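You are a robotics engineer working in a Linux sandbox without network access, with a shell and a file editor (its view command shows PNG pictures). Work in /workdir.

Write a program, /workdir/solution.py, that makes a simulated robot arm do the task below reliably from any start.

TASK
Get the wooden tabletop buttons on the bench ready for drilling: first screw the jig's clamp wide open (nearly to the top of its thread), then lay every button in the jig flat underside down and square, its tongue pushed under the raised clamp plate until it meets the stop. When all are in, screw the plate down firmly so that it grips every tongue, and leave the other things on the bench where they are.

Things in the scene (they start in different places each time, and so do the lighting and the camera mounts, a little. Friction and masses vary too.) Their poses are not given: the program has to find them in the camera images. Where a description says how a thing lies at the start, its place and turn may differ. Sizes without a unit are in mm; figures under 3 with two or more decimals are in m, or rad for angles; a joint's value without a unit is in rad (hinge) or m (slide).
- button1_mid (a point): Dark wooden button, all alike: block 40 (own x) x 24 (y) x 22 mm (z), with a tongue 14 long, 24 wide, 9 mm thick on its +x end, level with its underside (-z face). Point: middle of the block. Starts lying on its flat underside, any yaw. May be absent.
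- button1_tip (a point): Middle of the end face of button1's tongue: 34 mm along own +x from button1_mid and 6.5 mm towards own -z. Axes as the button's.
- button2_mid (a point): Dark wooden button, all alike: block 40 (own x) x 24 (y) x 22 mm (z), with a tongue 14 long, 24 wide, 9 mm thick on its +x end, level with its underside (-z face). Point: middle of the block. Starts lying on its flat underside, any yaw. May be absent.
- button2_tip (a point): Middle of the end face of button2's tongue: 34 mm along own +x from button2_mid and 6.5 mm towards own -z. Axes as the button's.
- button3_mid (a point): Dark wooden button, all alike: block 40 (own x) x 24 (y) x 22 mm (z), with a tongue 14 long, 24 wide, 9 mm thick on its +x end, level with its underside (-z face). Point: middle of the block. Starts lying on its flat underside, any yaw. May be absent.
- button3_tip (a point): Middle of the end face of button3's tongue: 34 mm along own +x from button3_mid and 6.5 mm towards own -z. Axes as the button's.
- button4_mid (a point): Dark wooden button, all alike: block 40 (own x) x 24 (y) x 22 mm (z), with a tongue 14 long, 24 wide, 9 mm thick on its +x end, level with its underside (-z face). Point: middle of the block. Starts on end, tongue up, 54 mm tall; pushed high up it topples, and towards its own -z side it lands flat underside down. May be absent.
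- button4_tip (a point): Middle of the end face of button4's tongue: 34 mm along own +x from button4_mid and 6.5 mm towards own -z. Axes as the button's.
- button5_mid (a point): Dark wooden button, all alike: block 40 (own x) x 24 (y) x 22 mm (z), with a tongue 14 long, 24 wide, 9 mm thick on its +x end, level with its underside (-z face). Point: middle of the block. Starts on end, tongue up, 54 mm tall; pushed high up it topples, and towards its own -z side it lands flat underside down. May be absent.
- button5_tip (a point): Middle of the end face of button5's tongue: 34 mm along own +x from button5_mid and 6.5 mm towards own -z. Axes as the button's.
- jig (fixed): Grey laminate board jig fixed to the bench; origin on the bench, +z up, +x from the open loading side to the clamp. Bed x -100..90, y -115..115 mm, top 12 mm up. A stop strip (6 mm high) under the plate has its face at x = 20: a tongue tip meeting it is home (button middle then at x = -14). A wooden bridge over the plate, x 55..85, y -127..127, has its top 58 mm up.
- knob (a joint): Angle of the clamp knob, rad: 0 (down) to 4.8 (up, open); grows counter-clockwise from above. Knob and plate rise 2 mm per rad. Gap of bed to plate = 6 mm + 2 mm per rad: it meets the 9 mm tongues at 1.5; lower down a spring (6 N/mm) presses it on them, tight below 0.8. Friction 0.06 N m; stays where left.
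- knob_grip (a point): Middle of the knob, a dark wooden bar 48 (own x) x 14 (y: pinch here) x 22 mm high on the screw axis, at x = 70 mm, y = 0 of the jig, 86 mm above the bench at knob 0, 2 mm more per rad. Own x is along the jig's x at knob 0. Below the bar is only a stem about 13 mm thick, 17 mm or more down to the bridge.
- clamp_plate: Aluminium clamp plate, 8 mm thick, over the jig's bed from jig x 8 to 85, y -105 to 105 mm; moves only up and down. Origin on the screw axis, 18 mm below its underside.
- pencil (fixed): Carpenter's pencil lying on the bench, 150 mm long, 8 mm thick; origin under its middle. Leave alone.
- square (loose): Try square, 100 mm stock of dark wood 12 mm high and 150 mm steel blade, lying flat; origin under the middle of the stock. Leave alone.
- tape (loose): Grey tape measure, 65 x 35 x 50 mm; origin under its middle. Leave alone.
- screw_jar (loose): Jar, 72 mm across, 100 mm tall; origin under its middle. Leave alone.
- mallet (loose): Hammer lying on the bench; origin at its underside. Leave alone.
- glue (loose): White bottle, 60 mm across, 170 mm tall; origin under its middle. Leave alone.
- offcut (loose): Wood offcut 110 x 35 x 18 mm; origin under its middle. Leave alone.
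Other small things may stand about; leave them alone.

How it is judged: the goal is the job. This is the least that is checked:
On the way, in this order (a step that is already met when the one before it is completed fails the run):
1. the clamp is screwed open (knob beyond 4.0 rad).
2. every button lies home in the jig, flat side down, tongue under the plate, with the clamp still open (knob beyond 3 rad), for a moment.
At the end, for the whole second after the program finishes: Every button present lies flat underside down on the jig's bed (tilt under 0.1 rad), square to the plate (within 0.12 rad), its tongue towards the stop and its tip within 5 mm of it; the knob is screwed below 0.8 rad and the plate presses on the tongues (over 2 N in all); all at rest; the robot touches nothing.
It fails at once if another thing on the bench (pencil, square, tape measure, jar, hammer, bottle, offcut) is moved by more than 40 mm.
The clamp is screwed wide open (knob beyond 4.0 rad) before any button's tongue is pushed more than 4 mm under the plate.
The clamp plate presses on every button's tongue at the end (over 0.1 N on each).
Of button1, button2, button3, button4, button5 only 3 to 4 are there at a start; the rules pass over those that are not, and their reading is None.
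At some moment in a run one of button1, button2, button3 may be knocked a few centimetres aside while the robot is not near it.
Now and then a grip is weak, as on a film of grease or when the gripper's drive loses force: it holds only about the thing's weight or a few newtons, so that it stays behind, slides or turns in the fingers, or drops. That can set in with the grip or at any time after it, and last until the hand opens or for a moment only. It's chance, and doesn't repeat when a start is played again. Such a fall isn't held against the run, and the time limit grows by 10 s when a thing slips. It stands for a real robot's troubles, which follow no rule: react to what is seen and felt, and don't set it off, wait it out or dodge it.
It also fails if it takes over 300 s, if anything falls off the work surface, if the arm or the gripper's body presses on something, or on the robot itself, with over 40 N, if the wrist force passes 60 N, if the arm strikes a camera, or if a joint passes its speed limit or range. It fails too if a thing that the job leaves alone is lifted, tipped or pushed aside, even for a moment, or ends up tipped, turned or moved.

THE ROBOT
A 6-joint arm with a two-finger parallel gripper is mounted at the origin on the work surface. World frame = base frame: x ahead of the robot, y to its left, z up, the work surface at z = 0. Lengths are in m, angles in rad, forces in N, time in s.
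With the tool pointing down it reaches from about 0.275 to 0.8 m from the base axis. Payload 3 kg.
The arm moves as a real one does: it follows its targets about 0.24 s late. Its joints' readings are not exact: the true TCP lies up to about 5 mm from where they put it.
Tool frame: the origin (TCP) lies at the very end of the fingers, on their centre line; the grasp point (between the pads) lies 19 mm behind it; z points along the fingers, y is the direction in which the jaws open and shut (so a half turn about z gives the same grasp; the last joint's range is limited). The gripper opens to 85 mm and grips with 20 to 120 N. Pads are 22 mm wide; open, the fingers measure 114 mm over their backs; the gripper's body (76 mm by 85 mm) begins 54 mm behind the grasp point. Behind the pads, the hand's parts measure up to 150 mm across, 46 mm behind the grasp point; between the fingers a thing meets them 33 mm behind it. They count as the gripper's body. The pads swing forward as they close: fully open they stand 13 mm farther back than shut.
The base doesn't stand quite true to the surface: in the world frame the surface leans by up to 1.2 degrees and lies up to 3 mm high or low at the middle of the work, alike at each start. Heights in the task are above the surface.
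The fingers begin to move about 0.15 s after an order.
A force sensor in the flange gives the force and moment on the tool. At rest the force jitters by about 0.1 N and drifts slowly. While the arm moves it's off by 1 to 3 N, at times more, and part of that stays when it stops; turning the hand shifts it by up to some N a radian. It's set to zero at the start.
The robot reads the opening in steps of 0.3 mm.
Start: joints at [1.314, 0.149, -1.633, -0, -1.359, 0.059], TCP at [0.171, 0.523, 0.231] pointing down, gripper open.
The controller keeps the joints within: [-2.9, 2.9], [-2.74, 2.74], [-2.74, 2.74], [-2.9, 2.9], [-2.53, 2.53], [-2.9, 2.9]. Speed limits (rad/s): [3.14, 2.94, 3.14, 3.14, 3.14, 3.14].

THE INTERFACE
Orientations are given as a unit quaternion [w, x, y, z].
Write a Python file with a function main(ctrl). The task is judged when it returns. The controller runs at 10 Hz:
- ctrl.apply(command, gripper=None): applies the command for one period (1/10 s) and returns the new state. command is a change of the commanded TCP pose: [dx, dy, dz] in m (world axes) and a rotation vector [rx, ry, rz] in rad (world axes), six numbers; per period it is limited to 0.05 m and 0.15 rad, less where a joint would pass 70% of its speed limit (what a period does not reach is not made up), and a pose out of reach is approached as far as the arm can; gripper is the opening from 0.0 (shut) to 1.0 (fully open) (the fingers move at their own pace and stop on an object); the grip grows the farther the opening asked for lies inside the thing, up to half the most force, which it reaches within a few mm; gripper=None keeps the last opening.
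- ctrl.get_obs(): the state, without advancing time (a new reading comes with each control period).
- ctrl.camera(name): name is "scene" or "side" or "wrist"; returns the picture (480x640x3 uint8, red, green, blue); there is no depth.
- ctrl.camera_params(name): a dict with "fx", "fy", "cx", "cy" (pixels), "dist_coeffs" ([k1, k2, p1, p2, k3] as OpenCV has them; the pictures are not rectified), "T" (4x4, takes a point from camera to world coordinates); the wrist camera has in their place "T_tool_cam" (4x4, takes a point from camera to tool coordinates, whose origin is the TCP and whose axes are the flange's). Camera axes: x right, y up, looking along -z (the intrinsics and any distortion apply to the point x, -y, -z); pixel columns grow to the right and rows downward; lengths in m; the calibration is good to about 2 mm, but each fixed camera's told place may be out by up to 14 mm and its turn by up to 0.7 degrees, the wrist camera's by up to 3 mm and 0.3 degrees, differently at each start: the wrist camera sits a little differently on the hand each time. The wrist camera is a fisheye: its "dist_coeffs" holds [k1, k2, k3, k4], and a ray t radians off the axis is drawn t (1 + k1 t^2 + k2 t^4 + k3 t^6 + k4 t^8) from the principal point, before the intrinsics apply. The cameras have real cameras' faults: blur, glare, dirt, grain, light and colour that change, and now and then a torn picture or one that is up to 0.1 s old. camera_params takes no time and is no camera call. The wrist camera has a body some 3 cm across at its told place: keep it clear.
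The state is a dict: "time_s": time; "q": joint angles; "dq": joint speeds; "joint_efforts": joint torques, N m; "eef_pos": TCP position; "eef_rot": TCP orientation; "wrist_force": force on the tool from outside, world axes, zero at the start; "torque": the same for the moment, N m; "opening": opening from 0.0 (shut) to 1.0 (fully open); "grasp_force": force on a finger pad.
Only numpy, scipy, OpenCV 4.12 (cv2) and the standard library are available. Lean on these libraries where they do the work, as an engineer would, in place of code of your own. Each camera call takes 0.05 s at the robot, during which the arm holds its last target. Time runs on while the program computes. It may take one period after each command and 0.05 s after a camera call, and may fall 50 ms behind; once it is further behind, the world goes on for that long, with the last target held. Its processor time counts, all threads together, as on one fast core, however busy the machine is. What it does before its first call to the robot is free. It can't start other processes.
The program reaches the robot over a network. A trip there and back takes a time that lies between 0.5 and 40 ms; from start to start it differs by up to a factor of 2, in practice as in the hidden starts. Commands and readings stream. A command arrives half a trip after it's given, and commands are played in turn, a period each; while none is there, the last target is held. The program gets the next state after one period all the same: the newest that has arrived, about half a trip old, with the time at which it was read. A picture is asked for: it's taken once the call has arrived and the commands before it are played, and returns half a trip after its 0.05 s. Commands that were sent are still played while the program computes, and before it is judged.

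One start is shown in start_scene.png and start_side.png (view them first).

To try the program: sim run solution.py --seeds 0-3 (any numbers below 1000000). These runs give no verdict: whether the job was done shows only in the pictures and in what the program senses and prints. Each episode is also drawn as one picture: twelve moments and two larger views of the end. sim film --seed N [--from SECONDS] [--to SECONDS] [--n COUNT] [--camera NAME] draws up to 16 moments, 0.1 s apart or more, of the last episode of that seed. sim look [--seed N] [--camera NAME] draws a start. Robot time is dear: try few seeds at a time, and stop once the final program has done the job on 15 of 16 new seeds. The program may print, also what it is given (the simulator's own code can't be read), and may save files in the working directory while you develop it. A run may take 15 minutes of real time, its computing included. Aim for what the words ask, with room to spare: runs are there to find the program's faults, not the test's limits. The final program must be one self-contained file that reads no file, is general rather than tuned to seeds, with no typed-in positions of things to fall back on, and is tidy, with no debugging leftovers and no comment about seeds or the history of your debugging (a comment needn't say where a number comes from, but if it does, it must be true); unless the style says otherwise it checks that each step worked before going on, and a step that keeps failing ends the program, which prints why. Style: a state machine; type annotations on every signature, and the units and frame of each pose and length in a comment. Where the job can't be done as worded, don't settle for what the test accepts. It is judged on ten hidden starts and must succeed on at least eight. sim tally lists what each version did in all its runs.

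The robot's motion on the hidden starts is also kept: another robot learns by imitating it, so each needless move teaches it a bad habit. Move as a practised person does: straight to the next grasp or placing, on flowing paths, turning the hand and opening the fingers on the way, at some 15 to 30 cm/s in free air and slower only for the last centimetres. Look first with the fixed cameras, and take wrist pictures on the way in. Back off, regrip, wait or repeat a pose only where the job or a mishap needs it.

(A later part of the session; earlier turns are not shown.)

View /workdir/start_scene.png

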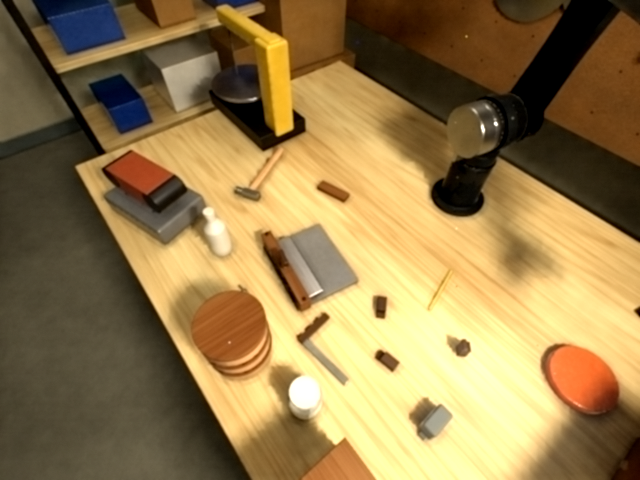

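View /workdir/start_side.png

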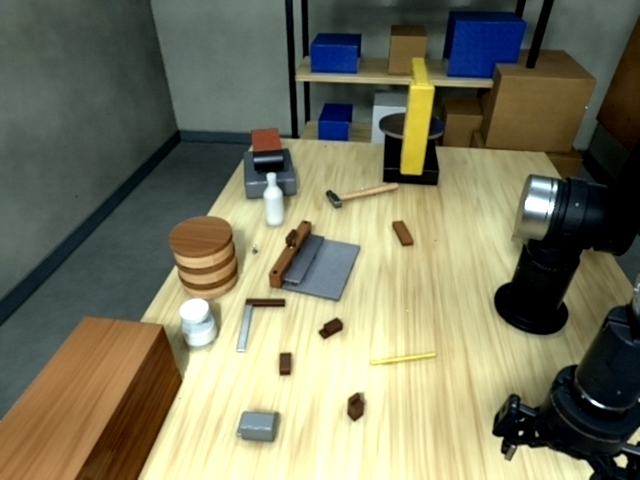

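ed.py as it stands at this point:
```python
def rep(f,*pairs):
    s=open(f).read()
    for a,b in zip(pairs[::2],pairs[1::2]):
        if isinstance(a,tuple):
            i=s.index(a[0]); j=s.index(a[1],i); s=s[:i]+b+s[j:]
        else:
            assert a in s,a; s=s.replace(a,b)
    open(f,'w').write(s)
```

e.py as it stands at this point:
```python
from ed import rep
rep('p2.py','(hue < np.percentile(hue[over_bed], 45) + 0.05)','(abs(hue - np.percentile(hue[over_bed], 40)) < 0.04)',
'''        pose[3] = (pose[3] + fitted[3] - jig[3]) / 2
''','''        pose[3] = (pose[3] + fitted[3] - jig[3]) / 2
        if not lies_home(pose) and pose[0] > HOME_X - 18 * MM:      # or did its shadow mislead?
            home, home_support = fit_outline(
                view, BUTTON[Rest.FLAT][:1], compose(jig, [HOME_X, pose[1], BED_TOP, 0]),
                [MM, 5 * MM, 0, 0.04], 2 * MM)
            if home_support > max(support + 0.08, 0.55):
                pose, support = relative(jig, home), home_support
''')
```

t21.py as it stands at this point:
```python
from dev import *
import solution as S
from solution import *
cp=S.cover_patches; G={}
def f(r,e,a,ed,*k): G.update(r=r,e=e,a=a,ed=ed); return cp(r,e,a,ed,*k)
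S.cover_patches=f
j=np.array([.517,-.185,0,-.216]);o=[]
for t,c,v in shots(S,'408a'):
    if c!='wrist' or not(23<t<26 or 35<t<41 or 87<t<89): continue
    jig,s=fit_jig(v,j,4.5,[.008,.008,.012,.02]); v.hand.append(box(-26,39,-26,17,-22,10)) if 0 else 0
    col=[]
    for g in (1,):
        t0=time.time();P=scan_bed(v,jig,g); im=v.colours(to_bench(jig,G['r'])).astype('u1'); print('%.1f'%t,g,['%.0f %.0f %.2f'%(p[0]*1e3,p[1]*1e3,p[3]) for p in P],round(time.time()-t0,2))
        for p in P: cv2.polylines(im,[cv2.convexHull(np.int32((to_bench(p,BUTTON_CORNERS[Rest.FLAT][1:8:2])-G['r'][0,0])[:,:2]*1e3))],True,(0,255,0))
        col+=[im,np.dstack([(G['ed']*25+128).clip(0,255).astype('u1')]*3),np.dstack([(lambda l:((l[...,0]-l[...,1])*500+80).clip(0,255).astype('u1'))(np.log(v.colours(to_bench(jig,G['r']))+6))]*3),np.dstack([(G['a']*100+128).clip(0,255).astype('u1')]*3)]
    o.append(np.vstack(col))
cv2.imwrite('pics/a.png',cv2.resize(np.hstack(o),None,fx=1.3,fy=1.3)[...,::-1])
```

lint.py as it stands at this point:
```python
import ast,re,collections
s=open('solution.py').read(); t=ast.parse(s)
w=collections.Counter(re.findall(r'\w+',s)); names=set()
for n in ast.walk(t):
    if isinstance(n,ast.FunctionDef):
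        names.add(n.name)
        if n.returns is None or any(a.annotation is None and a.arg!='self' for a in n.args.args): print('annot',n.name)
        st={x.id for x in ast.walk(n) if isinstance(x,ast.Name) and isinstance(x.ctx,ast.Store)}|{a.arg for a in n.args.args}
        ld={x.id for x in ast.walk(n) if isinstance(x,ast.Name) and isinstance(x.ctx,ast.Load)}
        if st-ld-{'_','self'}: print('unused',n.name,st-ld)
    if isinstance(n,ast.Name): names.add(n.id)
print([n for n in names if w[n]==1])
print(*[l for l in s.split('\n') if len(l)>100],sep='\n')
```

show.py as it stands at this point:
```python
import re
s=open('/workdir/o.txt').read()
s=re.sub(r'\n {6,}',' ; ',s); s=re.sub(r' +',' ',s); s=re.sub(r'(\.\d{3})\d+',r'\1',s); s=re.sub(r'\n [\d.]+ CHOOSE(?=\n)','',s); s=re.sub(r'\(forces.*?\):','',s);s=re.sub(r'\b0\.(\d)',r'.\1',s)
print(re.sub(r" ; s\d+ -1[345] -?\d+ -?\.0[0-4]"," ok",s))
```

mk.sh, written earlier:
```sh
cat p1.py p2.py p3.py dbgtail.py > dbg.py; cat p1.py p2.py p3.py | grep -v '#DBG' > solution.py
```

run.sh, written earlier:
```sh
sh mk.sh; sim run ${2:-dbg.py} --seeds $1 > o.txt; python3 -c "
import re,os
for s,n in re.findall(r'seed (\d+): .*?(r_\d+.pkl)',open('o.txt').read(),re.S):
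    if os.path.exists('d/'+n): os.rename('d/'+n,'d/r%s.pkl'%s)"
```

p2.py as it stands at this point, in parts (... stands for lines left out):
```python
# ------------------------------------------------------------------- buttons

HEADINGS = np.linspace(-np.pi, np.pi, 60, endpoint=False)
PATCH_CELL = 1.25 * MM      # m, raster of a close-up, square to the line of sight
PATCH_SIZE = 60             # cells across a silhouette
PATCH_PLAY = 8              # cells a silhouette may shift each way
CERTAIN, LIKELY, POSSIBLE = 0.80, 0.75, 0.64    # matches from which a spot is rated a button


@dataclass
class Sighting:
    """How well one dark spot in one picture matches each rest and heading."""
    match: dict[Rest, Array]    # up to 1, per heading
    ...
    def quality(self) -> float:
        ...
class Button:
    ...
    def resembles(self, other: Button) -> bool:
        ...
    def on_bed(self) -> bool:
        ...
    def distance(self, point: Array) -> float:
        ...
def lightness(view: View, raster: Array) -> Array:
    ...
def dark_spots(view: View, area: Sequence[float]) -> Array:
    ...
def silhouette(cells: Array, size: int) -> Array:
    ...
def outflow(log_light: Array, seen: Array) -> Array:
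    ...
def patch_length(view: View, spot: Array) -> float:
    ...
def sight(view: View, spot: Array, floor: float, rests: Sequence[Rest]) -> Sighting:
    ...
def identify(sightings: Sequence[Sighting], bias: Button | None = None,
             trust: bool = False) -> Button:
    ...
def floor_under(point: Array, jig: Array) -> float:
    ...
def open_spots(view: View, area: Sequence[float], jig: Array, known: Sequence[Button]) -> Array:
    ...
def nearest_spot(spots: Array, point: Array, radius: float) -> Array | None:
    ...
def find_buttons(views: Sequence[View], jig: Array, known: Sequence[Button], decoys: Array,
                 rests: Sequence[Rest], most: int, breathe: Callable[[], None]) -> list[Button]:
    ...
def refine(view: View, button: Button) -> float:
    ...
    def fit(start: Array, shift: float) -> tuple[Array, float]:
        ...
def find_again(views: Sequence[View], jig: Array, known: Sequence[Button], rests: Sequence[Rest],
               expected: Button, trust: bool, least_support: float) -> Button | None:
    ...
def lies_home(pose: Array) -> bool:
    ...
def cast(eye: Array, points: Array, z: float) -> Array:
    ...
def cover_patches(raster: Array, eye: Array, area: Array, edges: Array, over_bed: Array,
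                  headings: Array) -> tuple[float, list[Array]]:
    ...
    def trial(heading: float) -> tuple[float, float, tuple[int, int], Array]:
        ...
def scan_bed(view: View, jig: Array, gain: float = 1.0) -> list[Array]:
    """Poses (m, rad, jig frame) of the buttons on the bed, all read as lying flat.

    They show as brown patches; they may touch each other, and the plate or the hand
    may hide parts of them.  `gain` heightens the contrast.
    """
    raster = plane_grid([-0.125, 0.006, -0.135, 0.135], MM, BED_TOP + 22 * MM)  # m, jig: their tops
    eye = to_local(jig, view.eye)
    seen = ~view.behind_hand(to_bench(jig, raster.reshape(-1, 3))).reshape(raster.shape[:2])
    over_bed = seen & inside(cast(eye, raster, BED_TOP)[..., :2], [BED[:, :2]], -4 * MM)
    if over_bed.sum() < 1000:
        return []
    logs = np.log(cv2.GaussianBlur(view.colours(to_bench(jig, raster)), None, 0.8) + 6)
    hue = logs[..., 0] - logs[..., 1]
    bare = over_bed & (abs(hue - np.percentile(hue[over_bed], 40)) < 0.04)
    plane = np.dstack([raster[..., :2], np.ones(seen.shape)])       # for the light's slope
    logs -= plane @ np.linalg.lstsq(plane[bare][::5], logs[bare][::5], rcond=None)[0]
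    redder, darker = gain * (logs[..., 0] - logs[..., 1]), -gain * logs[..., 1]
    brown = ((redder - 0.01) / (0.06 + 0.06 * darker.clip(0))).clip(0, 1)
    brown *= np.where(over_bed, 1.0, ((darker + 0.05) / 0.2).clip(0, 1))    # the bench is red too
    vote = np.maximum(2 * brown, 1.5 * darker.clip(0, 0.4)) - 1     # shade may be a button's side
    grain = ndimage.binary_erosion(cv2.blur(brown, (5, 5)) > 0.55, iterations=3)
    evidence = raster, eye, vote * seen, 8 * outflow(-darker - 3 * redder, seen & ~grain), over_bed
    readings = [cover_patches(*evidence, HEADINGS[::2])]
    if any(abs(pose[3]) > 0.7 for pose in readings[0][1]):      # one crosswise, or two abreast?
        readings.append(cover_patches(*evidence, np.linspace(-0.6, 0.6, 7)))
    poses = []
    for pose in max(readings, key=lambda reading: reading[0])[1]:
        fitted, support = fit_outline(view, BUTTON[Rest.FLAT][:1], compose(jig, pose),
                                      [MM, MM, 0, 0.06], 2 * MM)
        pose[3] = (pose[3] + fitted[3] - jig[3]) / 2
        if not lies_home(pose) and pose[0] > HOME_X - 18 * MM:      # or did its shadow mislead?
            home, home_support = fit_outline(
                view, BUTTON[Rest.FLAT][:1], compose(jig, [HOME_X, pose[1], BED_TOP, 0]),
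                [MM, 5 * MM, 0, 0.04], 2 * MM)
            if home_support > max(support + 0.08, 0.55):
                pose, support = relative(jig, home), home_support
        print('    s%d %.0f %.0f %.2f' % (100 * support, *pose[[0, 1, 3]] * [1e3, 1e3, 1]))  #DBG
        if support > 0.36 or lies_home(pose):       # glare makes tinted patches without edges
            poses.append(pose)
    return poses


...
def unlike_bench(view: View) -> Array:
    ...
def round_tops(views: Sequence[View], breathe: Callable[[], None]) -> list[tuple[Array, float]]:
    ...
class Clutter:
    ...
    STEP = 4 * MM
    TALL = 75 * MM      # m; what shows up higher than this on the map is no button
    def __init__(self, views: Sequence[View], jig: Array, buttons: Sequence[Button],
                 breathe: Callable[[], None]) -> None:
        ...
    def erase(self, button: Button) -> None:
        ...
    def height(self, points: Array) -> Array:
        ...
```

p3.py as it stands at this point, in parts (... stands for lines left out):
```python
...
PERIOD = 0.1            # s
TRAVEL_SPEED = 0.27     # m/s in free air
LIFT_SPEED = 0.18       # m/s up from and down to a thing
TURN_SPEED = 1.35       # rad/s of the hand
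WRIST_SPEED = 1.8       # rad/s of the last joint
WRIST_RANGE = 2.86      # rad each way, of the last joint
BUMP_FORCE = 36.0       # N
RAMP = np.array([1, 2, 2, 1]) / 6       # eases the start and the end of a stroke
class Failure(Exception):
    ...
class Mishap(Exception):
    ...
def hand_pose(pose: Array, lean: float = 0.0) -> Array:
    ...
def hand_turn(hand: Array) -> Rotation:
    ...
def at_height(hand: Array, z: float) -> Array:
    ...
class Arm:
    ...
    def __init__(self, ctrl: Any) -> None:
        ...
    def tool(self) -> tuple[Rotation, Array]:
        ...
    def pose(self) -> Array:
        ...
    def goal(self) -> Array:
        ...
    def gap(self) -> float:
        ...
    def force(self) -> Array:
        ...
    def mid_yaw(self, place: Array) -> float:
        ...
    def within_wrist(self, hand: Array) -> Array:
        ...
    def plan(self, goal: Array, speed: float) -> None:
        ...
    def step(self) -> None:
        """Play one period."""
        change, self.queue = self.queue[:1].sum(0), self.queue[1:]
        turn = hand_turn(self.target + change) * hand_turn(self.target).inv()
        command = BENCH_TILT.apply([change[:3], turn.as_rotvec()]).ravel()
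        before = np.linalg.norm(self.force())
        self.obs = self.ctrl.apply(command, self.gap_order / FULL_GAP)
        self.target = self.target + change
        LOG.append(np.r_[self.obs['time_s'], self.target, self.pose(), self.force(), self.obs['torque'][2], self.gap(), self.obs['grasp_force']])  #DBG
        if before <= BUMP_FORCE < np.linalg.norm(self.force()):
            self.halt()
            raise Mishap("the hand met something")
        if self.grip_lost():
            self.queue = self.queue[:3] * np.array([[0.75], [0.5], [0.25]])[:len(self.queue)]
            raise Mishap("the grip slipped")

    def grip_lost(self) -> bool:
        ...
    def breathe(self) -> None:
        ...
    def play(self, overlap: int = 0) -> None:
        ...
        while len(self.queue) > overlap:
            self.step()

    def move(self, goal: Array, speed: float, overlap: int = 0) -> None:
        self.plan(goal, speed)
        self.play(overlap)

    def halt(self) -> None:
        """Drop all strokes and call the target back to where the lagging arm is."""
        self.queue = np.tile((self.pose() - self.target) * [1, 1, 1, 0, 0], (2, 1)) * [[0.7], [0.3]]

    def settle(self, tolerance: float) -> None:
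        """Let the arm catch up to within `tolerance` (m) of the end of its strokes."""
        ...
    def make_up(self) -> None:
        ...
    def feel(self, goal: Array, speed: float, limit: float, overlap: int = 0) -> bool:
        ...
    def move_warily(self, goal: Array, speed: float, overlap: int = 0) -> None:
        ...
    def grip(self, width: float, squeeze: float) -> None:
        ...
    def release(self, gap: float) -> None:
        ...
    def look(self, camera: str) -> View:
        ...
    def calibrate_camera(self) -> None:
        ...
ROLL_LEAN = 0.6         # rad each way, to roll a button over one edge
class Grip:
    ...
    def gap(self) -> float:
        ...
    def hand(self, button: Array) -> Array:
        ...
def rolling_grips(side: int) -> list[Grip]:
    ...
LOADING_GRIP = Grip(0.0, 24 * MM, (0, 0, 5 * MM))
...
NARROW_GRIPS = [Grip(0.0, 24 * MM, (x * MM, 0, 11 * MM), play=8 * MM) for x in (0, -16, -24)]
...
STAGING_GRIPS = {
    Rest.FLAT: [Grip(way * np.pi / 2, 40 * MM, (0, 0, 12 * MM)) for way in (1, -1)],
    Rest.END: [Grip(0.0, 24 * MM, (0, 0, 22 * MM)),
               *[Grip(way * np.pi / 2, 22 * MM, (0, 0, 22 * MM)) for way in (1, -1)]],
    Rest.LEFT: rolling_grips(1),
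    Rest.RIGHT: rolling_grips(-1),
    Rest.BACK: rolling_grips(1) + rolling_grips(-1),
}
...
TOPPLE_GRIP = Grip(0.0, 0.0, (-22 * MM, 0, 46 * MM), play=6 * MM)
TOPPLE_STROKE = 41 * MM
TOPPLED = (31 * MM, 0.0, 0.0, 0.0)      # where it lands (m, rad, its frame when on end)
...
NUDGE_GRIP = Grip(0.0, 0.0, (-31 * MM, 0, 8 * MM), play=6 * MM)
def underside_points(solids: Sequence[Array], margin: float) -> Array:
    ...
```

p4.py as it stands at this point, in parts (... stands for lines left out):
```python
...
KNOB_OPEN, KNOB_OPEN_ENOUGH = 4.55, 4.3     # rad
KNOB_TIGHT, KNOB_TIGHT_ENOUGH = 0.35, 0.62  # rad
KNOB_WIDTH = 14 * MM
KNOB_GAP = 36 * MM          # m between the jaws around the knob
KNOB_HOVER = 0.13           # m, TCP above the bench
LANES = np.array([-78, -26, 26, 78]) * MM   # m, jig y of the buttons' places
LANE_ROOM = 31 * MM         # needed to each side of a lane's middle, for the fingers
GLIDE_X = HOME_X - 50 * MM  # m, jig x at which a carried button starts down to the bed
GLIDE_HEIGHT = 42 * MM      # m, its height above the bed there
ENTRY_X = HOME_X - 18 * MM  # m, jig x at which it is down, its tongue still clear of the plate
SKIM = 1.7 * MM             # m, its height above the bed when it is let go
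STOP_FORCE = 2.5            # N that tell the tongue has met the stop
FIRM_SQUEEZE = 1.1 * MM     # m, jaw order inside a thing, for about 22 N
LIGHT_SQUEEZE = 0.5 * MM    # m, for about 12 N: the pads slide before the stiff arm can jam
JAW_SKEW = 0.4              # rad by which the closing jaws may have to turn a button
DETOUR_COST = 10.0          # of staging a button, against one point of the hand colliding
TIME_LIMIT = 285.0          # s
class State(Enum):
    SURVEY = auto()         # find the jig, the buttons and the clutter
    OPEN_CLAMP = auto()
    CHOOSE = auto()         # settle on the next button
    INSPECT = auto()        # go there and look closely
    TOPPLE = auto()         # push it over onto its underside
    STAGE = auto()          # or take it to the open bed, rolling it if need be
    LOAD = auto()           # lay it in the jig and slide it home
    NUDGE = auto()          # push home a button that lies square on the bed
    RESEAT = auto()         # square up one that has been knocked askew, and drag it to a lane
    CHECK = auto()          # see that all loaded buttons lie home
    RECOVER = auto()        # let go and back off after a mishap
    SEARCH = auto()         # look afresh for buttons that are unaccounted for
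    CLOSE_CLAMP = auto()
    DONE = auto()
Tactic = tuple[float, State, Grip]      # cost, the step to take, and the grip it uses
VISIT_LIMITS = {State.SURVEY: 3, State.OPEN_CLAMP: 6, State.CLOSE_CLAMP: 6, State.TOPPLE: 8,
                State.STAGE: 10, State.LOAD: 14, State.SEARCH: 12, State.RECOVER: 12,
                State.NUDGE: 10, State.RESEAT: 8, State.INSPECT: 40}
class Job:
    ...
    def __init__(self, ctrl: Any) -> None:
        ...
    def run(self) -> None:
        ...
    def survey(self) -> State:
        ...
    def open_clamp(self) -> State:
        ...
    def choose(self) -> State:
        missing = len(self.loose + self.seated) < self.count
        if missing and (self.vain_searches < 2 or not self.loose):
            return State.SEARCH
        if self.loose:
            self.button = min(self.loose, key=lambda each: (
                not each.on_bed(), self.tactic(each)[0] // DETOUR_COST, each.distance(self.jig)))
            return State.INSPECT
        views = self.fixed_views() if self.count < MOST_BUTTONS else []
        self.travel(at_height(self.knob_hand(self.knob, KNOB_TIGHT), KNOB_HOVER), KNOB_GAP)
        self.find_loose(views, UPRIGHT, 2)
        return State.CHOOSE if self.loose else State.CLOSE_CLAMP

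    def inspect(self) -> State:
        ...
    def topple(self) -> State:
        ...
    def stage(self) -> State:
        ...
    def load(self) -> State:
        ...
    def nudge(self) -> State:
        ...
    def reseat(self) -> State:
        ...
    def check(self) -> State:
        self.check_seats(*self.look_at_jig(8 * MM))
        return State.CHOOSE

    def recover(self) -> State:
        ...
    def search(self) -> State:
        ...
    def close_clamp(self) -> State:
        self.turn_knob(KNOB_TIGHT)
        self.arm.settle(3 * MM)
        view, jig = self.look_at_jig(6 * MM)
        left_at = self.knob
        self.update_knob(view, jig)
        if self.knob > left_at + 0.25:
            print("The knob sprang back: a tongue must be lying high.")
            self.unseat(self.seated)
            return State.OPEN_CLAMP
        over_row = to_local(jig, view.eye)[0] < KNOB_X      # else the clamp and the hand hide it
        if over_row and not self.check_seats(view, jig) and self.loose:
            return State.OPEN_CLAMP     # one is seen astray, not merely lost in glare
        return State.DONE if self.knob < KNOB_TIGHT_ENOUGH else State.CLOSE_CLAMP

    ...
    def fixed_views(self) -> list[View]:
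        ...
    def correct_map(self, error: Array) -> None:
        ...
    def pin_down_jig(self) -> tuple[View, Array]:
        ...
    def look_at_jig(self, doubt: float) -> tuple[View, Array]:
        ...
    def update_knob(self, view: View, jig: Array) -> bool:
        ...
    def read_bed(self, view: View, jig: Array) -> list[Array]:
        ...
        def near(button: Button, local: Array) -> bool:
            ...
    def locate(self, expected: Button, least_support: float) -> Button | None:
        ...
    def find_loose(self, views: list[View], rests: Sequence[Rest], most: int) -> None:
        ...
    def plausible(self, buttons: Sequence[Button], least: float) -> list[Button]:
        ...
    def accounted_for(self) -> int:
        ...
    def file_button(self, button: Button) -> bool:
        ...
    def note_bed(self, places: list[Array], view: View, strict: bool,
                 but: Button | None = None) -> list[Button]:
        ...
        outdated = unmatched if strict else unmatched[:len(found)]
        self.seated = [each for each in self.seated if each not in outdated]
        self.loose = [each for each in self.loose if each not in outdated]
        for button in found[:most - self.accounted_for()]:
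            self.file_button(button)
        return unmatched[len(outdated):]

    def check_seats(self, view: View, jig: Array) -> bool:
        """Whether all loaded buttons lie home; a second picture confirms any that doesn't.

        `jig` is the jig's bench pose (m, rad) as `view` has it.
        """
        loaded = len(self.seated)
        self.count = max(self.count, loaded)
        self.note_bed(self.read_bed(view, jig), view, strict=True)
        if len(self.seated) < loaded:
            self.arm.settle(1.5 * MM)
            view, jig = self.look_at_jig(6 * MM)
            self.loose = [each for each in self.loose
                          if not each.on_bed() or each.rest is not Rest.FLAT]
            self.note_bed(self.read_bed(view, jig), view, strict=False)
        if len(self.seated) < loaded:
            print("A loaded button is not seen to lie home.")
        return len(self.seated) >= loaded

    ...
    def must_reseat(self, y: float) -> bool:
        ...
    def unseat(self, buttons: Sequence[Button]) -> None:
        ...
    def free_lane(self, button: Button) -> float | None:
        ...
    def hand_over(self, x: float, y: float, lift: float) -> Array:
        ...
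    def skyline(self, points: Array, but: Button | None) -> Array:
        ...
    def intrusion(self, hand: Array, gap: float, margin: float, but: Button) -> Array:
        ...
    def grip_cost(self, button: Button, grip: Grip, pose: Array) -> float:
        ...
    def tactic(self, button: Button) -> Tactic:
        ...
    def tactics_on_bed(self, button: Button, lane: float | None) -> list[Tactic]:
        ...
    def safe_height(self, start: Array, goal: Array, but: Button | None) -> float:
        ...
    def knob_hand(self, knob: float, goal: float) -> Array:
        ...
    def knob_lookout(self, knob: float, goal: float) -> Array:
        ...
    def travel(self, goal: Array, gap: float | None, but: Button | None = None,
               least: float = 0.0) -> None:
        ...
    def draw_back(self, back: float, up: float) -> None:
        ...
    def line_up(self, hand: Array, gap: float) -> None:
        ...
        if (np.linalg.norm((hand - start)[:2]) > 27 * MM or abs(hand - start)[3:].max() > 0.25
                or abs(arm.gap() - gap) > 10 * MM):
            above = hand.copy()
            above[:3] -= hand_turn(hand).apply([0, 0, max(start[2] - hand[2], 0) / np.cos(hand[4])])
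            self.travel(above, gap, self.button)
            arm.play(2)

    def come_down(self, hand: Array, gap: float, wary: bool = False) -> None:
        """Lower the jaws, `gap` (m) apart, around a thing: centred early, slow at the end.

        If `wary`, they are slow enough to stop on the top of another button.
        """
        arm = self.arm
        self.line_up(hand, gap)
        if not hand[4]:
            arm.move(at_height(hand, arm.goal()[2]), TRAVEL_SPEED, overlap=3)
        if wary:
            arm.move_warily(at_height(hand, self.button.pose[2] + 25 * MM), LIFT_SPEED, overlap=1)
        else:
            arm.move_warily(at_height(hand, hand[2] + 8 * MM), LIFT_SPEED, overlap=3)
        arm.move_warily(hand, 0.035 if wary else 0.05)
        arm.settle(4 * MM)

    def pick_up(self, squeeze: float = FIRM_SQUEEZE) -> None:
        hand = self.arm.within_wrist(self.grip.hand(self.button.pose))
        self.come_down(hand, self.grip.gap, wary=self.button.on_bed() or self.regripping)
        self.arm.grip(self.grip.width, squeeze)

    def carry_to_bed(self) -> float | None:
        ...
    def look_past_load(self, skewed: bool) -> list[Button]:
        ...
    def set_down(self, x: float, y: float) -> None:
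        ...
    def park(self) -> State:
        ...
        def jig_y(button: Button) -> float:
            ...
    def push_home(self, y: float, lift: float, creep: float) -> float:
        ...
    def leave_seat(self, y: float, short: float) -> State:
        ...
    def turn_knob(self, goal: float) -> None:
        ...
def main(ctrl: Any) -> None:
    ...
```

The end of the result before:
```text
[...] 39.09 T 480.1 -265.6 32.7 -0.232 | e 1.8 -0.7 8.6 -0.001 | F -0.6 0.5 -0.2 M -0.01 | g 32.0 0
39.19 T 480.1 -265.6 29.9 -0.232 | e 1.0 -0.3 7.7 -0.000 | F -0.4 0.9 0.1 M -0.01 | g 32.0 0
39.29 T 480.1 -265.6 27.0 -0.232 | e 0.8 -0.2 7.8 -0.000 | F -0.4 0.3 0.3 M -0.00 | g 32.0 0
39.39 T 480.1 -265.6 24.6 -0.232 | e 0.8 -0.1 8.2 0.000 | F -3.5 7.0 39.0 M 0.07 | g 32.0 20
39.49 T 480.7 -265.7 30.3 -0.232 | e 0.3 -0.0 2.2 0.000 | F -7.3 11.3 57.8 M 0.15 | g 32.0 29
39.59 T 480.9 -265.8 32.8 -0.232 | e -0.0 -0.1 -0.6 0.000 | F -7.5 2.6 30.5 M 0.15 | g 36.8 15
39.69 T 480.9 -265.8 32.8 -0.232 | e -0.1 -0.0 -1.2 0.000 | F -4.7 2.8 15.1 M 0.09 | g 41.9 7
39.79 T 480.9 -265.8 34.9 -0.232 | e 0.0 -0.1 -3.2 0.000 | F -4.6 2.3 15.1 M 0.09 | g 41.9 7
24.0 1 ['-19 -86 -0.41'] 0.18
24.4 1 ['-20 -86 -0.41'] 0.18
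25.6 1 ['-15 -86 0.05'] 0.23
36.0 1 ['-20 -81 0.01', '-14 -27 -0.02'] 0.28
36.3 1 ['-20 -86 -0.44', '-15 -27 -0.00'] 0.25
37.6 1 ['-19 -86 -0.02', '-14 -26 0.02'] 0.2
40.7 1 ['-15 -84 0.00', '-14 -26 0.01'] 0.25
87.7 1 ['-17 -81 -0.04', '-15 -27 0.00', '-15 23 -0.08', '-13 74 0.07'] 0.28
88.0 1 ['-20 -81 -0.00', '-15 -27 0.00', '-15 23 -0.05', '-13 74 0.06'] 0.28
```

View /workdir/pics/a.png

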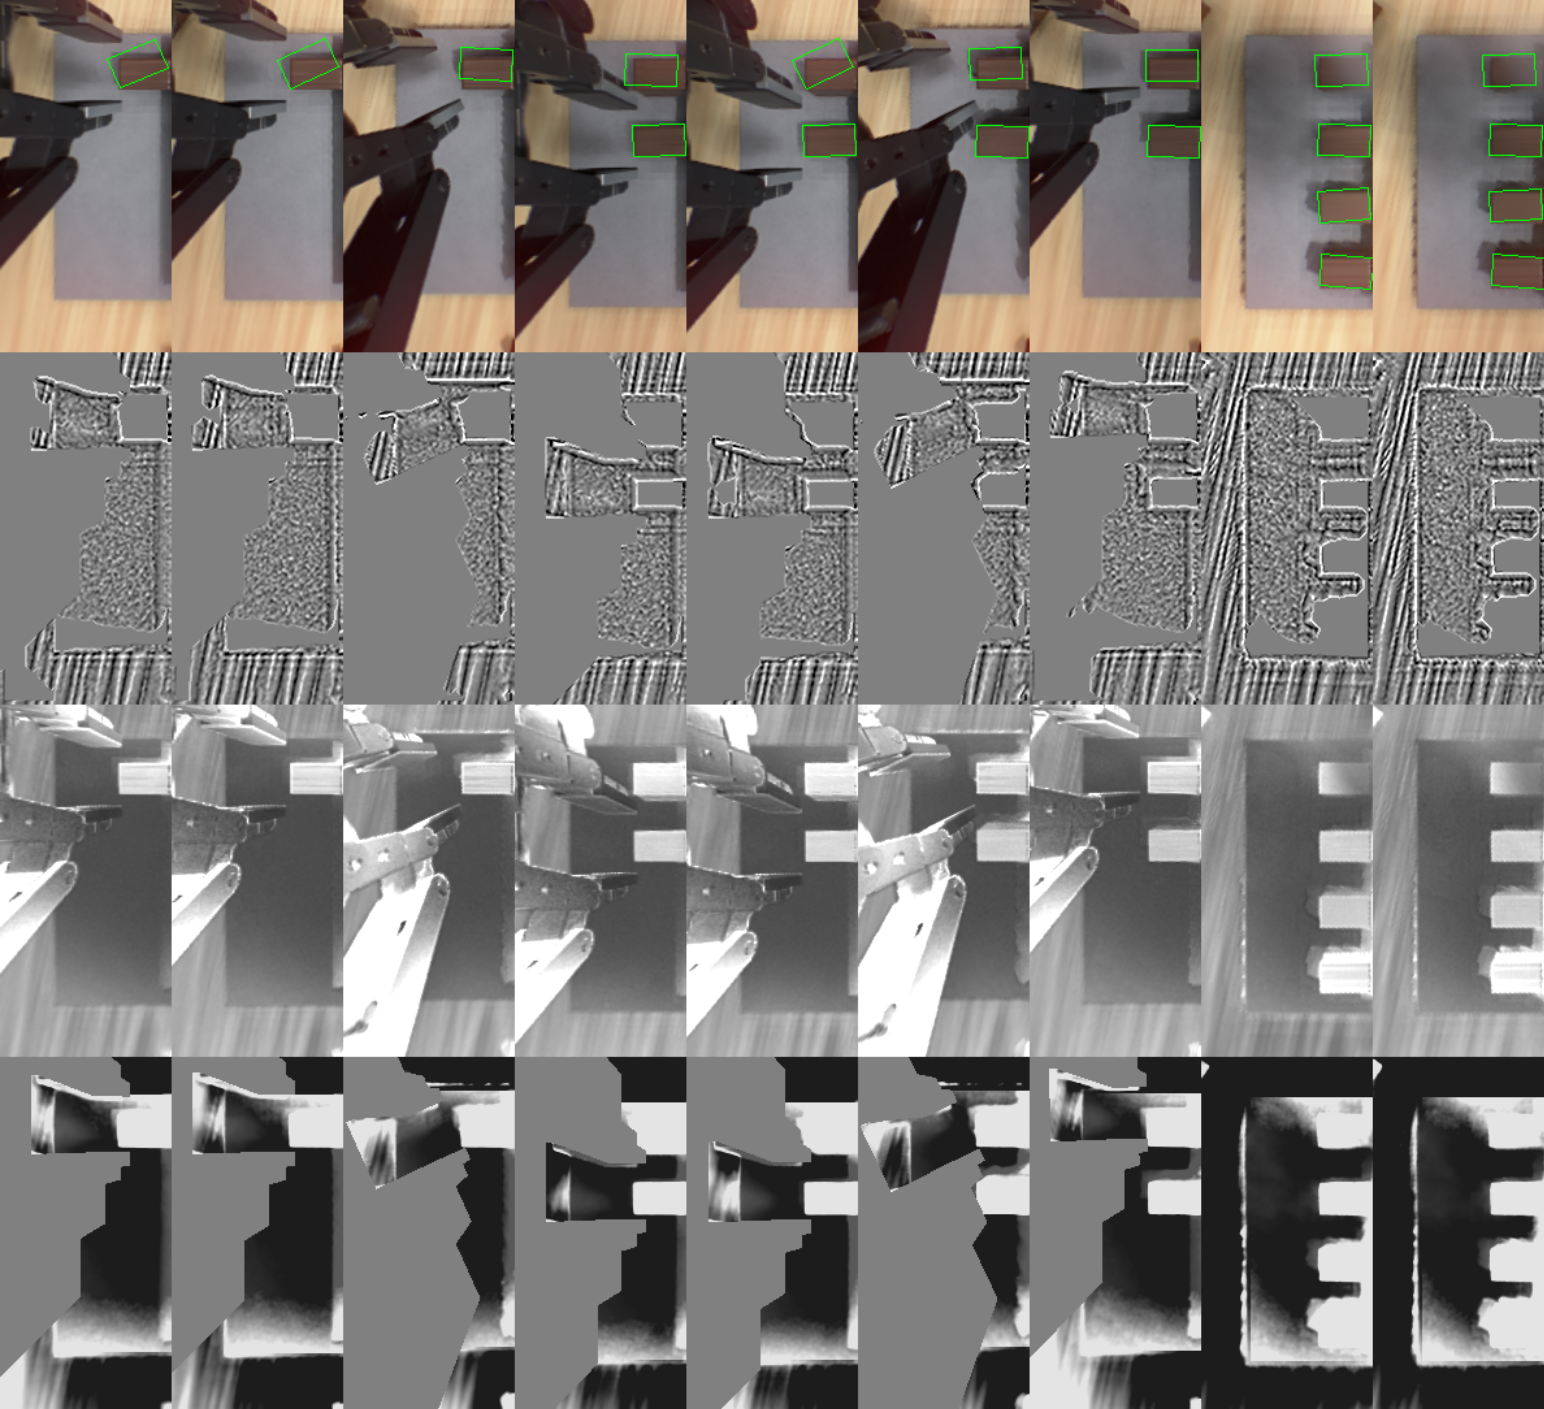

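```bash
cd /workdir && sed -i "s/^J={/J={'408a':[.517,-.185,0,-.216],329:[.595,-.182,0,.208],101:[.566,-.302,0,.038],105:[.439,-.216,0,.002],302:[.478,-.22,0,.016],320:[.493,-.172,0,.059],314:[.461,-.137,0,-.15],205:[.454,-.32,0,-.144],0:[.569,-.091,0,-.217],8:[.634,-.132,0,.118],4:[.626,-.164,0,-.187],/; s/t>80/t>98/" t24.py; OMP_NUM_THREADS=1 python3 t24.py > before.txt; cat > e.py <<'E'
from ed import rep
rep('p2.py','''    brown = ((redder - 0.01) / (0.06 + 0.06 * darker.clip(0))).clip(0, 1)
''','''    reddest = ndimage.maximum_filter(ndimage.grey_opening(redder * over_bed, 11), 51)   # nearby
    brown = ((redder - 0.01) / np.maximum(0.06 + 0.06 * darker.clip(0), 0.8 * reddest)).clip(0, 1)
''')
E
python3 e.py; sh mk.sh; OMP_NUM_THREADS=1 python3 t24.py > after.txt; cat > cmp.py <<'E'
for a,b in zip(open('before.txt'),open('after.txt')):
    for x,y in zip(a.strip().split('|'),b.strip().split('|')):
        if x.count('#')!=y.count('#') or x.count('(')!=y.count('('): print(a.split()[0],x,'=>',y)
E
python3 cmp.py; grep -E '^(408a|329a|319|6|103|107) ' after.txt; python3 t21.py
```

```text
408a  24:.... (-19 -86 -0.4)41  =>  24:#... 
408a  24:.... (-20 -86 -0.4)41  =>  24:#... 
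408a  26:.... (-15 -86 0.0)52  =>  26:#... 
408a  36:.#.. (-20 -81 0.0)68  =>  36:##.. 
408a  36:.#.. (-20 -86 -0.4)43  =>  36:##.. 
408a  38:.#.. (-19 -86 -0.0)57  =>  38:##.. 
408a  41:.#.. (-15 -84 0.0)56  =>  41:##.. 
408a  88:###. (-13 74 0.1)67  =>  88:#### 
408a  88:.##. (-20 -81 -0.0)52 (-13 74 0.1)67  =>  88:#### 
329  63:....  =>  63:.... (-21 -80 -0.0)40 
205  76:##.. (-15 30 0.0)65 =>  76:###.
324  47:##.. (-100 25 0.0)47  =>  47:##.. 
319  64:.##. (-14 -78 0.1)67  =>  64:###. 
323a  55:##.. (-43 -78 0.1)53  =>  55:.#.. (-35 -74 -0.1)47 
323a  55:##.. (-43 -78 0.1)55  =>  55:.#.. (-37 -74 -0.0)43 
323a  62:.#.. (-45 -80 -0.0)55 (-17 -78 0.0)66 =>  62:.#.. (-38 -80 0.0)60
329a  45:..#. (-37 -65 0.1)53 (-16 -83 0.1)49  =>  45:..#. 
104  41:##..  =>  41:#... 
104  59:###.  =>  59:##.. 
104  62:###.  =>  62:.##. (-14 -78 -0.1)68 
104  64:###. (-49 79 0.0)65  =>  64:##.. (-49 79 0.0)65 
408a 21:.... | 24:#... | 24:#... | 26:#... | 33:#... | 36:##.. | 36:##.. | 38:##.. | 41:##.. | 50:##.. | 53:##.. (-98 18 0.3)40 | 55:##.. (-50 25 -0.0)71 | 59:###. | 70:###. | 75:###. (-64 76 -0.0)70 | 80:#### | 88:#### | 88:#### | 95:.### | 97:####
319 19:#... | 27:#... | 30:##.. | 39:#... (-35 -60 0.1)57 | 42:#.#. | 44:#.#. (-37 -57 0.1)51 | 49:#.#. (-38 -26 -0.0)56 | 53:###. | 64:###. | 67:#### | 75:####
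329a 21:#... | 29:#... | 32:##.. | 41:.... | 42:.... (-36 -65 0.2)52 (-16 -84 0.2)43 | 45:..#. | 47:.... (-17 -84 0.2)39 (-37 -63 0.2)47 | 51:..#. (-16 -60 0.2)60 (-16 -85 0.2)56 | 51:..#. (-16 -60 0.2)62 (-16 -85 0.2)57 | 52:..#. (-16 -60 0.2)62 (-16 -85 0.2)56 | 52:..#. (-16 -60 0.2)62 (-16 -85 0.2)56 | 54:..#. (-16 -84 0.2)63 (-16 -59 0.2)62 | 55:..#. (-16 -84 0.2)62 (-16 -59 0.2)54 | 56:.... (-16 -84 0.2)52 (-16 -59 0.2)46 | 59:.... (-17 -85 0.1)44 (-16 -60 0.1)50
103 21:#... | 30:.... (-16 -97 0.3)63 | 33:.#.. (-16 -97 0.3)58 | 34:.#.. (-16 -97 0.3)64 | 38:.#.. (-22 -78 0.0)63 | 42:##.. | 50:##.. | 53:###. | 61:###. | 64:###. | 66:###. (-50 79 -0.0)58 | 71:#### | 79:####
107 20:#.. | 31:... (-16 -75 0.3)72 | 34:.#. (-16 -75 0.3)59 | 35:.#. (-16 -75 0.3)75 | 40:.#. (-22 -63 0.0)75 | 43:##. | 53:##. | 56:### | 65:###
6 20:#.. | 28:... (-16 -28 -0.4)62 | 32:..# (-17 -27 -0.4)62 | 33:..# (-17 -27 -0.4)63 | 38:..# (-22 -4 0.0)63 | 42:.## | 51:.## | 54:### | 62:###
24.0 1 ['-15 -80 -0.03'] 0.25
24.4 1 ['-15 -81 -0.04'] 0.2
25.6 1 ['-15 -79 -0.01'] 0.19
36.0 1 ['-14 -79 -0.02', '-14 -27 -0.00'] 0.23
36.3 1 ['-14 -80 -0.01', '-14 -27 -0.00'] 0.21
37.6 1 ['-15 -79 -0.00', '-14 -26 0.02'] 0.2
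40.7 1 ['-15 -81 -0.05', '-14 -26 0.02'] 0.27
87.7 1 ['-15 -27 0.00', '-15 25 0.03', '-16 74 -0.00', '-15 -80 -0.01'] 0.27
88.0 1 ['-15 -27 0.00', '-15 25 0.02', '-15 74 0.03', '-16 -80 -0.01'] 0.23
```

```bash
cd /workdir && cat > e.py <<'E'
from ed import rep
rep('p2.py','ndimage.grey_opening(redder * over_bed, 11), 51)   # nearby','ndimage.grey_opening(redder / gain * over_bed, 11), 41)',
'    reddest = ndimage','    # Redness is judged against the reddest patch nearby, as flare can tint the bed itself.\n    reddest = ndimage','0.80, 0.75, 0.64','0.80, 0.75, 0.60')
rep('p3.py','''            self.queue = self.queue[:3] * np.array([[0.75], [0.5], [0.25]])[:len(self.queue)]
''','''            self.brake()
''','''    def halt(self''','''    def brake(self) -> None:
        """Cut the strokes short, easing to a stop."""
        self.queue = self.queue[:3] * np.array([[0.75], [0.5], [0.25]])[:len(self.queue)]

    def halt(self''')
rep('p4.py','''        return State.CHOOSE if self.loose else State.CLOSE_CLAMP
''','''        if not self.loose:
            return State.CLOSE_CLAMP
        self.arm.brake()
        return State.CHOOSE
''',
('''        if over_row and not self.check_seats''','''        return State.DONE if'''),'''        if over_row and not self.check_seats(view, jig, strict=False):
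            return State.OPEN_CLAMP
''',
'self.check_seats(*self.look_at_jig(8 * MM))','self.check_seats(*self.look_at_jig(8 * MM), strict=True)',
'def check_seats(self, view: View, jig: Array)','def check_seats(self, view: View, jig: Array, strict: bool)',
'view, strict=True)\n        if len','view, strict)\n        if len',
'if over_row and not self.check_seats(view, jig, strict=False):\n            return State.OPEN_CLAMP\n','if over_row and not self.check_seats(view, jig, strict=False) and self.loose:\n            return State.OPEN_CLAMP     # one is seen astray, not merely lost in glare\n',
'gap: float, wary: bool = False)','gap: float, creep: float | None = None)',
'If `wary`, they are slow enough to stop on the top of another button.','With a `creep` speed (m/s) they slow down before they could land on a button.',
'        if wary:\n','        if creep:\n','0.035 if wary else 0.05','creep or 0.05','wary=True','creep=0.03',
'''        self.come_down(hand, self.grip.gap, wary=self.button.on_bed() or self.regripping)
''','''        crowded = self.button.on_bed() or self.regripping
        self.come_down(hand, self.grip.gap, creep=0.018 if crowded else None)
''','crowded = self','risky = self','if crowded else','if risky else')
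E
python3 e.py; sh mk.sh; python3 lint.py; OMP_NUM_THREADS=1 python3 t24.py > after.txt; python3 cmp.py; sh run.sh 408,104; python3 show.py; cat dbg.py inj1.py > i1.py; sh run.sh 2 i1.py; python3 show.py
```

```text
unused find_buttons {'match'}
['close_clamp', 'reseat', 'choose', 'property', 'getattr', 'stage', 'set', 'topple', 'inspect', 'recover', 'nudge', 'main', 'open_clamp']

408a  24:.... (-19 -86 -0.4)41  =>  24:#... 
408a  24:.... (-20 -86 -0.4)41  =>  24:#... 
408a  26:.... (-15 -86 0.0)52  =>  26:#... 
408a  36:.#.. (-20 -81 0.0)68  =>  36:##.. 
408a  36:.#.. (-20 -86 -0.4)43  =>  36:##.. 
408a  38:.#.. (-19 -86 -0.0)57  =>  38:##.. 
408a  41:.#.. (-15 -84 0.0)56  =>  41:##.. 
408a  88:###. (-13 74 0.1)67  =>  88:#### 
408a  88:.##. (-20 -81 -0.0)52 (-13 74 0.1)67  =>  88:#### 
329  63:....  =>  63:.... (-21 -80 -0.0)40 
205  76:##.. (-15 30 0.0)65 =>  76:###.
324  47:##.. (-100 25 0.0)47  =>  47:##.. 
319  64:.##. (-14 -78 0.1)67  =>  64:###. 
323a  55:##.. (-43 -78 0.1)53  =>  55:.#.. (-35 -74 -0.1)47 
323a  55:##.. (-43 -78 0.1)55  =>  55:.#.. (-37 -74 -0.0)43 
323a  62:.#.. (-45 -80 -0.0)55 (-17 -78 0.0)66 =>  62:.#.. (-38 -80 0.0)60
329a  45:..#. (-37 -65 0.1)53 (-16 -83 0.1)49  =>  45:..#. 
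104  59:###.  =>  59:##.. 
104  62:###.  =>  62:.##. (-14 -78 -0.1)68 
seed 408: ran (85.49 s, 3.31 s of it while the program computed)
 peaks  {'wrist_N': 24.54, 'joint_speed': .48}
 printed:
 r_879522.pkl
 .0 SURVEY ; | [ .510 -.170 -0. -.205] | .738 | [.002 .002 .000] | END 547 301 3.04 q0.89 | FLAT 477 307 1.47 q0.89 | END 525 170 -2.83 q0.88 | FLAT 709 90 -1.78 q0.62 | FLAT 542 -479 -1.26 q0.54 ; jig [ .517 -.185 .001 -.215] .64 ; knob 1.57 .7 .78
 4.4 OPEN_CLAMP ; grip 13.7 13 ; knob 4.54 4.56 .71
 11.0 INSPECT ; support .62/.42 END 532 155 -2.83 q0.88 -> END 527 153 -2.71 q0.78 ; cost .0
 13.5 TOPPLE
 14.7 INSPECT ; support .73/.42 FLAT 499 140 -2.71 q0.78 -> FLAT 500 140 -2.73 q0.60 ; cost .0
 15.5 LOAD ; grip 23.4 22 ; inhand [ .000 .000 -0. -.003] .77 ; s32 -71 83 .04 ; short .0
 23.8 CHECK ok ; s31 -66 90 .06
 23.9 INSPECT ; support .78/.50 FLAT 478 290 1.47 q0.89 -> FLAT 479 291 1.42 q0.83 ; cost .0
 26.8 LOAD ; grip 23.4 22 ok ; s17 -89 87 .42 ; short -.7
 34.2 CHECK ok ok ; s18 -64 94 .08
 34.3 INSPECT ; support .77/.42 END 550 284 3.04 q0.89 -> END 549 284 2.99 q0.82 ; cost 10.043
 37.8 STAGE ; grip 23.4 26 ok ok ; s32 -71 99 .08
 44.9 INSPECT ; support .70/.42 END 445 -143 -.22 q0.82 -> END 444 -142 -.23 q0.77 ; cost .0
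 45.8 TOPPLE
 47.0 INSPECT ok ok ; s72 -50 25 -.00 ; s23 -80 96 .19 ; FLAT 474 -150 -.23 q0.77 -> FLAT 474 -150 -.22 q0.00 ; cost .0
 47.7 NUDGE ; short .2
 52.5 CHECK ok ok ok ; s32 -71 98 .08
 52.5 INSPECT ; support .68/.50 surprise FLAT 722 53 -2.02 q0.77 ; support .68/.50 FLAT 710 72 -1.78 q0.62 -> FLAT 722 53 -2.02 q0.77 ; cost 16.593
 55.6 STAGE ; grip 39.3 18 ok ok ok
 68.4 INSPECT ok ok ; s65 -65 77 .00 ; s68 -15 -27 -.06 ; FLAT 471 -96 -.22 q0.77 -> FLAT 470 -96 -.21 q0.00 ; cost .0
 70.4 NUDGE ; short .1
 75.5 CHECK ok ok ok ok
 75.6 CHOOSE ; 
 76.2 CLOSE_CLAMP ; grip 13.7 11 ; knob .37 .35 .77 ok ok ok ok
 Done: all buttons lie home and the clamp is tight.
seed 104: ran (63.03 s, 3.47 s of it while the program computed)
 peaks  {'wrist_N': 20.35, 'joint_speed': .5}
 printed:
 r_904997.pkl
 .0 SURVEY ; | [ .561 -.254 -0. .204] | .774 | [.002 .001 .001] | END 537 329 -1.05 q0.86 | FLAT 533 100 1.88 q0.84 | FLAT 630 77 -.73 q0.81 | END 553 422 .52 q0.77 | END 404 322 1.26 q0.55 ; jig [ .565 -.258 .001 .203] .65 ; knob 1.57 .74 .71
 4.6 OPEN_CLAMP ; grip 13.7 11 ; knob 4.54 4.56 .72
 10.8 INSPECT ; support .62/.50 FLAT 634 73 -.73 q0.81 -> FLAT 638 66 -.65 q0.69 ; cost .0
 13.8 LOAD ; grip 23.4 22 ; short 1.3
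 20.3 CHECK ; s71 -16 -78 .01
 20.3 INSPECT ; support .61/.50 FLAT 541 89 1.88 q0.84 -> FLAT 537 95 1.91 q0.76 ; cost .0
 22.9 LOAD ; grip 23.4 22 ; s40 -16 -79 -.01 ; short -1.1
 29.7 CHECK ; s48 -17 -79 .00 ok ; s50 -16 -79 -.01 ok
 30.0 INSPECT ; support .49/.57 support .49/.58 direct .49 surprise None ; support .49/.57 support .49/.58 direct .49 support .52/.61 support .52/.60 direct .52 surprise None ; support .52/.57 support .52/.57 direct .52 END 557 417 .52 q0.77 -> None
 35.5 INSPECT ; support .57/.42 END 541 325 -1.05 q0.86 -> END 547 318 -.94 q0.63 ; cost 10.894
 37.5 STAGE ; grip 21.3 24
 44.2 INSPECT ; support .68/.42 END 482 -249 .20 q0.63 -> END 482 -250 .20 q0.70 ; cost .0
 46.3 TOPPLE
 47.5 INSPECT ; s66 -16 -78 -.00 ; s65 -49 26 -.00 ; s57 -16 -78 .01 ; s65 -49 26 -.00 ok ; s16 -96 -113 2.20 ; FLAT 512 -243 .20 q0.70 -> FLAT 512 -243 .20 q0.00 ; cost .0
 48.2 NUDGE ; short -.5
 53.0 CHECK ; s57 -16 -79 .02 ok ; s57 -16 -79 .02 ok ok
 53.1 CHOOSE ; | FLAT 556 -146 -2.72 q0.36 | END 671 383 .84 q0.31 | FLAT 455 380 1.47 q0.27
 54.5 CLOSE_CLAMP ; grip 13.7 12 ; knob .37 .35 .72 ; s63 -16 -80 -.02 ok ok
 Done: all buttons lie home and the clamp is tight.
seed 104 drawn, picture: /workdir/pics/film_124_104.png
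seed 408 drawn, picture: /workdir/pics/film_124_408.png
2 run

seed 2: ran (138.05 s, 9.77 s of it while the program computed)
 peaks  {'wrist_N': 24.51, 'joint_speed': .52}
 printed:
 r_893599.pkl
 .0 SURVEY ; | [ .583 -.165 -0. -.176] | 1.548 | [.003 .000 .000] | FLAT 493 322 1.15 q0.90 | FLAT 610 273 -.73 q0.89 | END 528 38 2.83 q0.88 | END 465 214 -2.72 q0.85 | FLAT 285 -265 -1.47 q0.55 ; jig [ .576 -.190 .000 -.187] .71 ; knob 1.57 1.55 .68
 4.6 OPEN_CLAMP ; grip 13.7 11 ; knob 4.55 4.57 .66
 10.6 INSPECT ; support .68/.42 END 520 13 2.83 q0.88 -> END 524 16 2.85 q0.73 ; cost .0
 12.9 TOPPLE
 14.1 INSPECT ; support .70/.42 FLAT 494 25 2.85 q0.73 -> FLAT 496 25 2.85 q0.74 ; cost .0
 14.8 LOAD ; grip 23.4 22 ; INJECT [.491 .024 .018]
 LOAD: the grip slipped
 17.0 RECOVER
 17.2 INSPECT ; support .56/.47 FLAT 496 25 2.85 q0.74 -> FLAT 485 -4 2.76 q0.72 ; cost .0
 18.5 INSPECT ; support .57/.42 FLAT 485 -4 2.76 q0.72 -> FLAT 486 -4 2.73 q0.63 ; cost .0
 19.6 LOAD ; grip 22.8 0
 LOAD: the grip slipped
 22.3 RECOVER
 23.8 SEARCH ; | RIGHT 486 -9 2.72 q0.91 | FLAT 485 297 1.15 q0.90 | FLAT 603 248 -.73 q0.89 | END 457 190 -2.72 q0.85
 24.3 INSPECT ; support .57/.42 END 457 190 -2.72 q0.85 -> END 461 196 -2.70 q0.68 ; cost 2.0
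 27.0 TOPPLE
 28.2 INSPECT ; support .65/.42 FLAT 433 183 -2.70 q0.68 -> FLAT 434 182 -2.70 q0.63 ; cost 3.0
 29.0 LOAD ; grip 23.4 22 ; INJECT [.457 .039 .052]
 LOAD: the grip slipped
 32.3 RECOVER
 33.5 SEARCH ; | RIGHT 482 -6 2.72 q0.91 | BACK 419 -11 1.78 q0.90 | FLAT 485 297 1.15 q0.90 | FLAT 603 248 -.73 q0.89
 35.6 INSPECT ; support .63/.42 FLAT 603 248 -.73 q0.89 -> FLAT 608 255 -.73 q0.66 ; cost .0
 38.1 LOAD ; grip 23.4 22 ; short -.2
 45.0 CHECK ok
 45.1 INSPECT ; support .71/.42 FLAT 485 297 1.15 q0.90 -> FLAT 491 306 1.18 q0.82 ; cost .0
 48.1 LOAD ; grip 23.4 22 ; INJECT [ .500 -.016 .054]
 LOAD: the grip slipped
 51.8 RECOVER
 53.0 SEARCH ; | RIGHT 482 -6 2.72 q0.91 | BACK 419 -11 1.78 q0.90 | FLAT 501 -82 .10 q0.85 | FLAT 380 601 -.42 q0.14 ok ; s58 -91 92 .31
 54.3 INSPECT ok ; s58 -91 93 .30 ; FLAT 501 -82 .10 q0.85 -> FLAT 504 -82 .12 q0.00 ; cost .0
 55.8 LOAD ; grip 23.4 22 ok ok ; INJECT [ .527 -.100 .060]
 LOAD: the grip slipped
 59.8 RECOVER
 61.1 SEARCH ; | RIGHT 482 -6 2.72 q0.91 | BACK 419 -11 1.78 q0.90 | FLAT 524 -104 -.10 q0.89 | FLAT 565 610 -2.30 q0.10 ok ; s44 -66 76 .01
 62.6 INSPECT ok ; s59 -66 75 .03 ; FLAT 524 -104 -.10 q0.89 -> FLAT 525 -104 -.15 q0.00 ; cost .0
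 63.9 NUDGE ; short -.5
 68.9 CHECK ok ok
 68.9 INSPECT ; support .69/.42 BACK 419 -11 1.78 q0.90 -> BACK 421 -10 1.82 q0.80 ; cost 20.828
 70.5 STAGE ; grip 53.3 18 ; s43 -35 -56 -.12 ; s43 -35 -56 -.12
 79.7 INSPECT ; direct .28 surprise None ; support .43/.42 LEFT 518 -153 -.19 q0.80 -> LEFT 520 -144 -.19 q0.71 ; cost 10.788
 81.5 STAGE ; grip 53.3 15 ; s36 -36 -55 -.11 ; s36 -36 -56 -.11
 90.6 INSPECT ; s60 -36 -57 -.11 ; s64 -66 36 -.01 ok ; FLAT 518 -153 -.19 q0.71 -> FLAT 518 -143 -.20 q0.00 ; cost .0
 93.2 LOAD ; grip 23.4 22 ; s54 -36 -57 -.11 ok ; s53 -35 -57 -.13 ok ; short 1.4
 99.5 CHECK ok ok ; s48 -37 -57 -.09
 99.6 INSPECT ; s51 -37 -57 -.09 ok ; s52 -36 -57 -.11 ok ok ; FLAT 531 -239 -.31 q0.00 -> FLAT 529 -240 -.28 q0.00 ; cost .0
 100.8 LOAD ; grip 23.4 22 ok ok ; s16 -38 -108 .02 ; short 1.2
 107.5 CHECK ok ok ok
 107.6 INSPECT ; support .65/.42 RIGHT 482 -6 2.72 q0.91 -> RIGHT 485 -3 2.72 q0.74 ; cost 32.788
 109.7 STAGE ; grip 53.3 15 ; jig .46 ; jig .47 ; jig .48 ; s52 -12 -79 .00 ok
 119.7 INSPECT ok ; s55 -66 -36 -.00 ok ok ; FLAT 508 -204 -.19 q0.74 -> FLAT 505 -213 -.19 q0.00 ; cost .0
 122.2 LOAD ; grip 23.4 23 ; short 1.5
 128.2 CHECK ok ok ok ok
 128.2 CHOOSE ; 
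 128.7 CLOSE_CLAMP ; grip 13.7 12 ; knob .37 .35 .68 ok ok ok ok
 Done: all buttons lie home and the clamp is tight.
seed 2 drawn, picture: /workdir/pics/film_125_2.png
1 run
```

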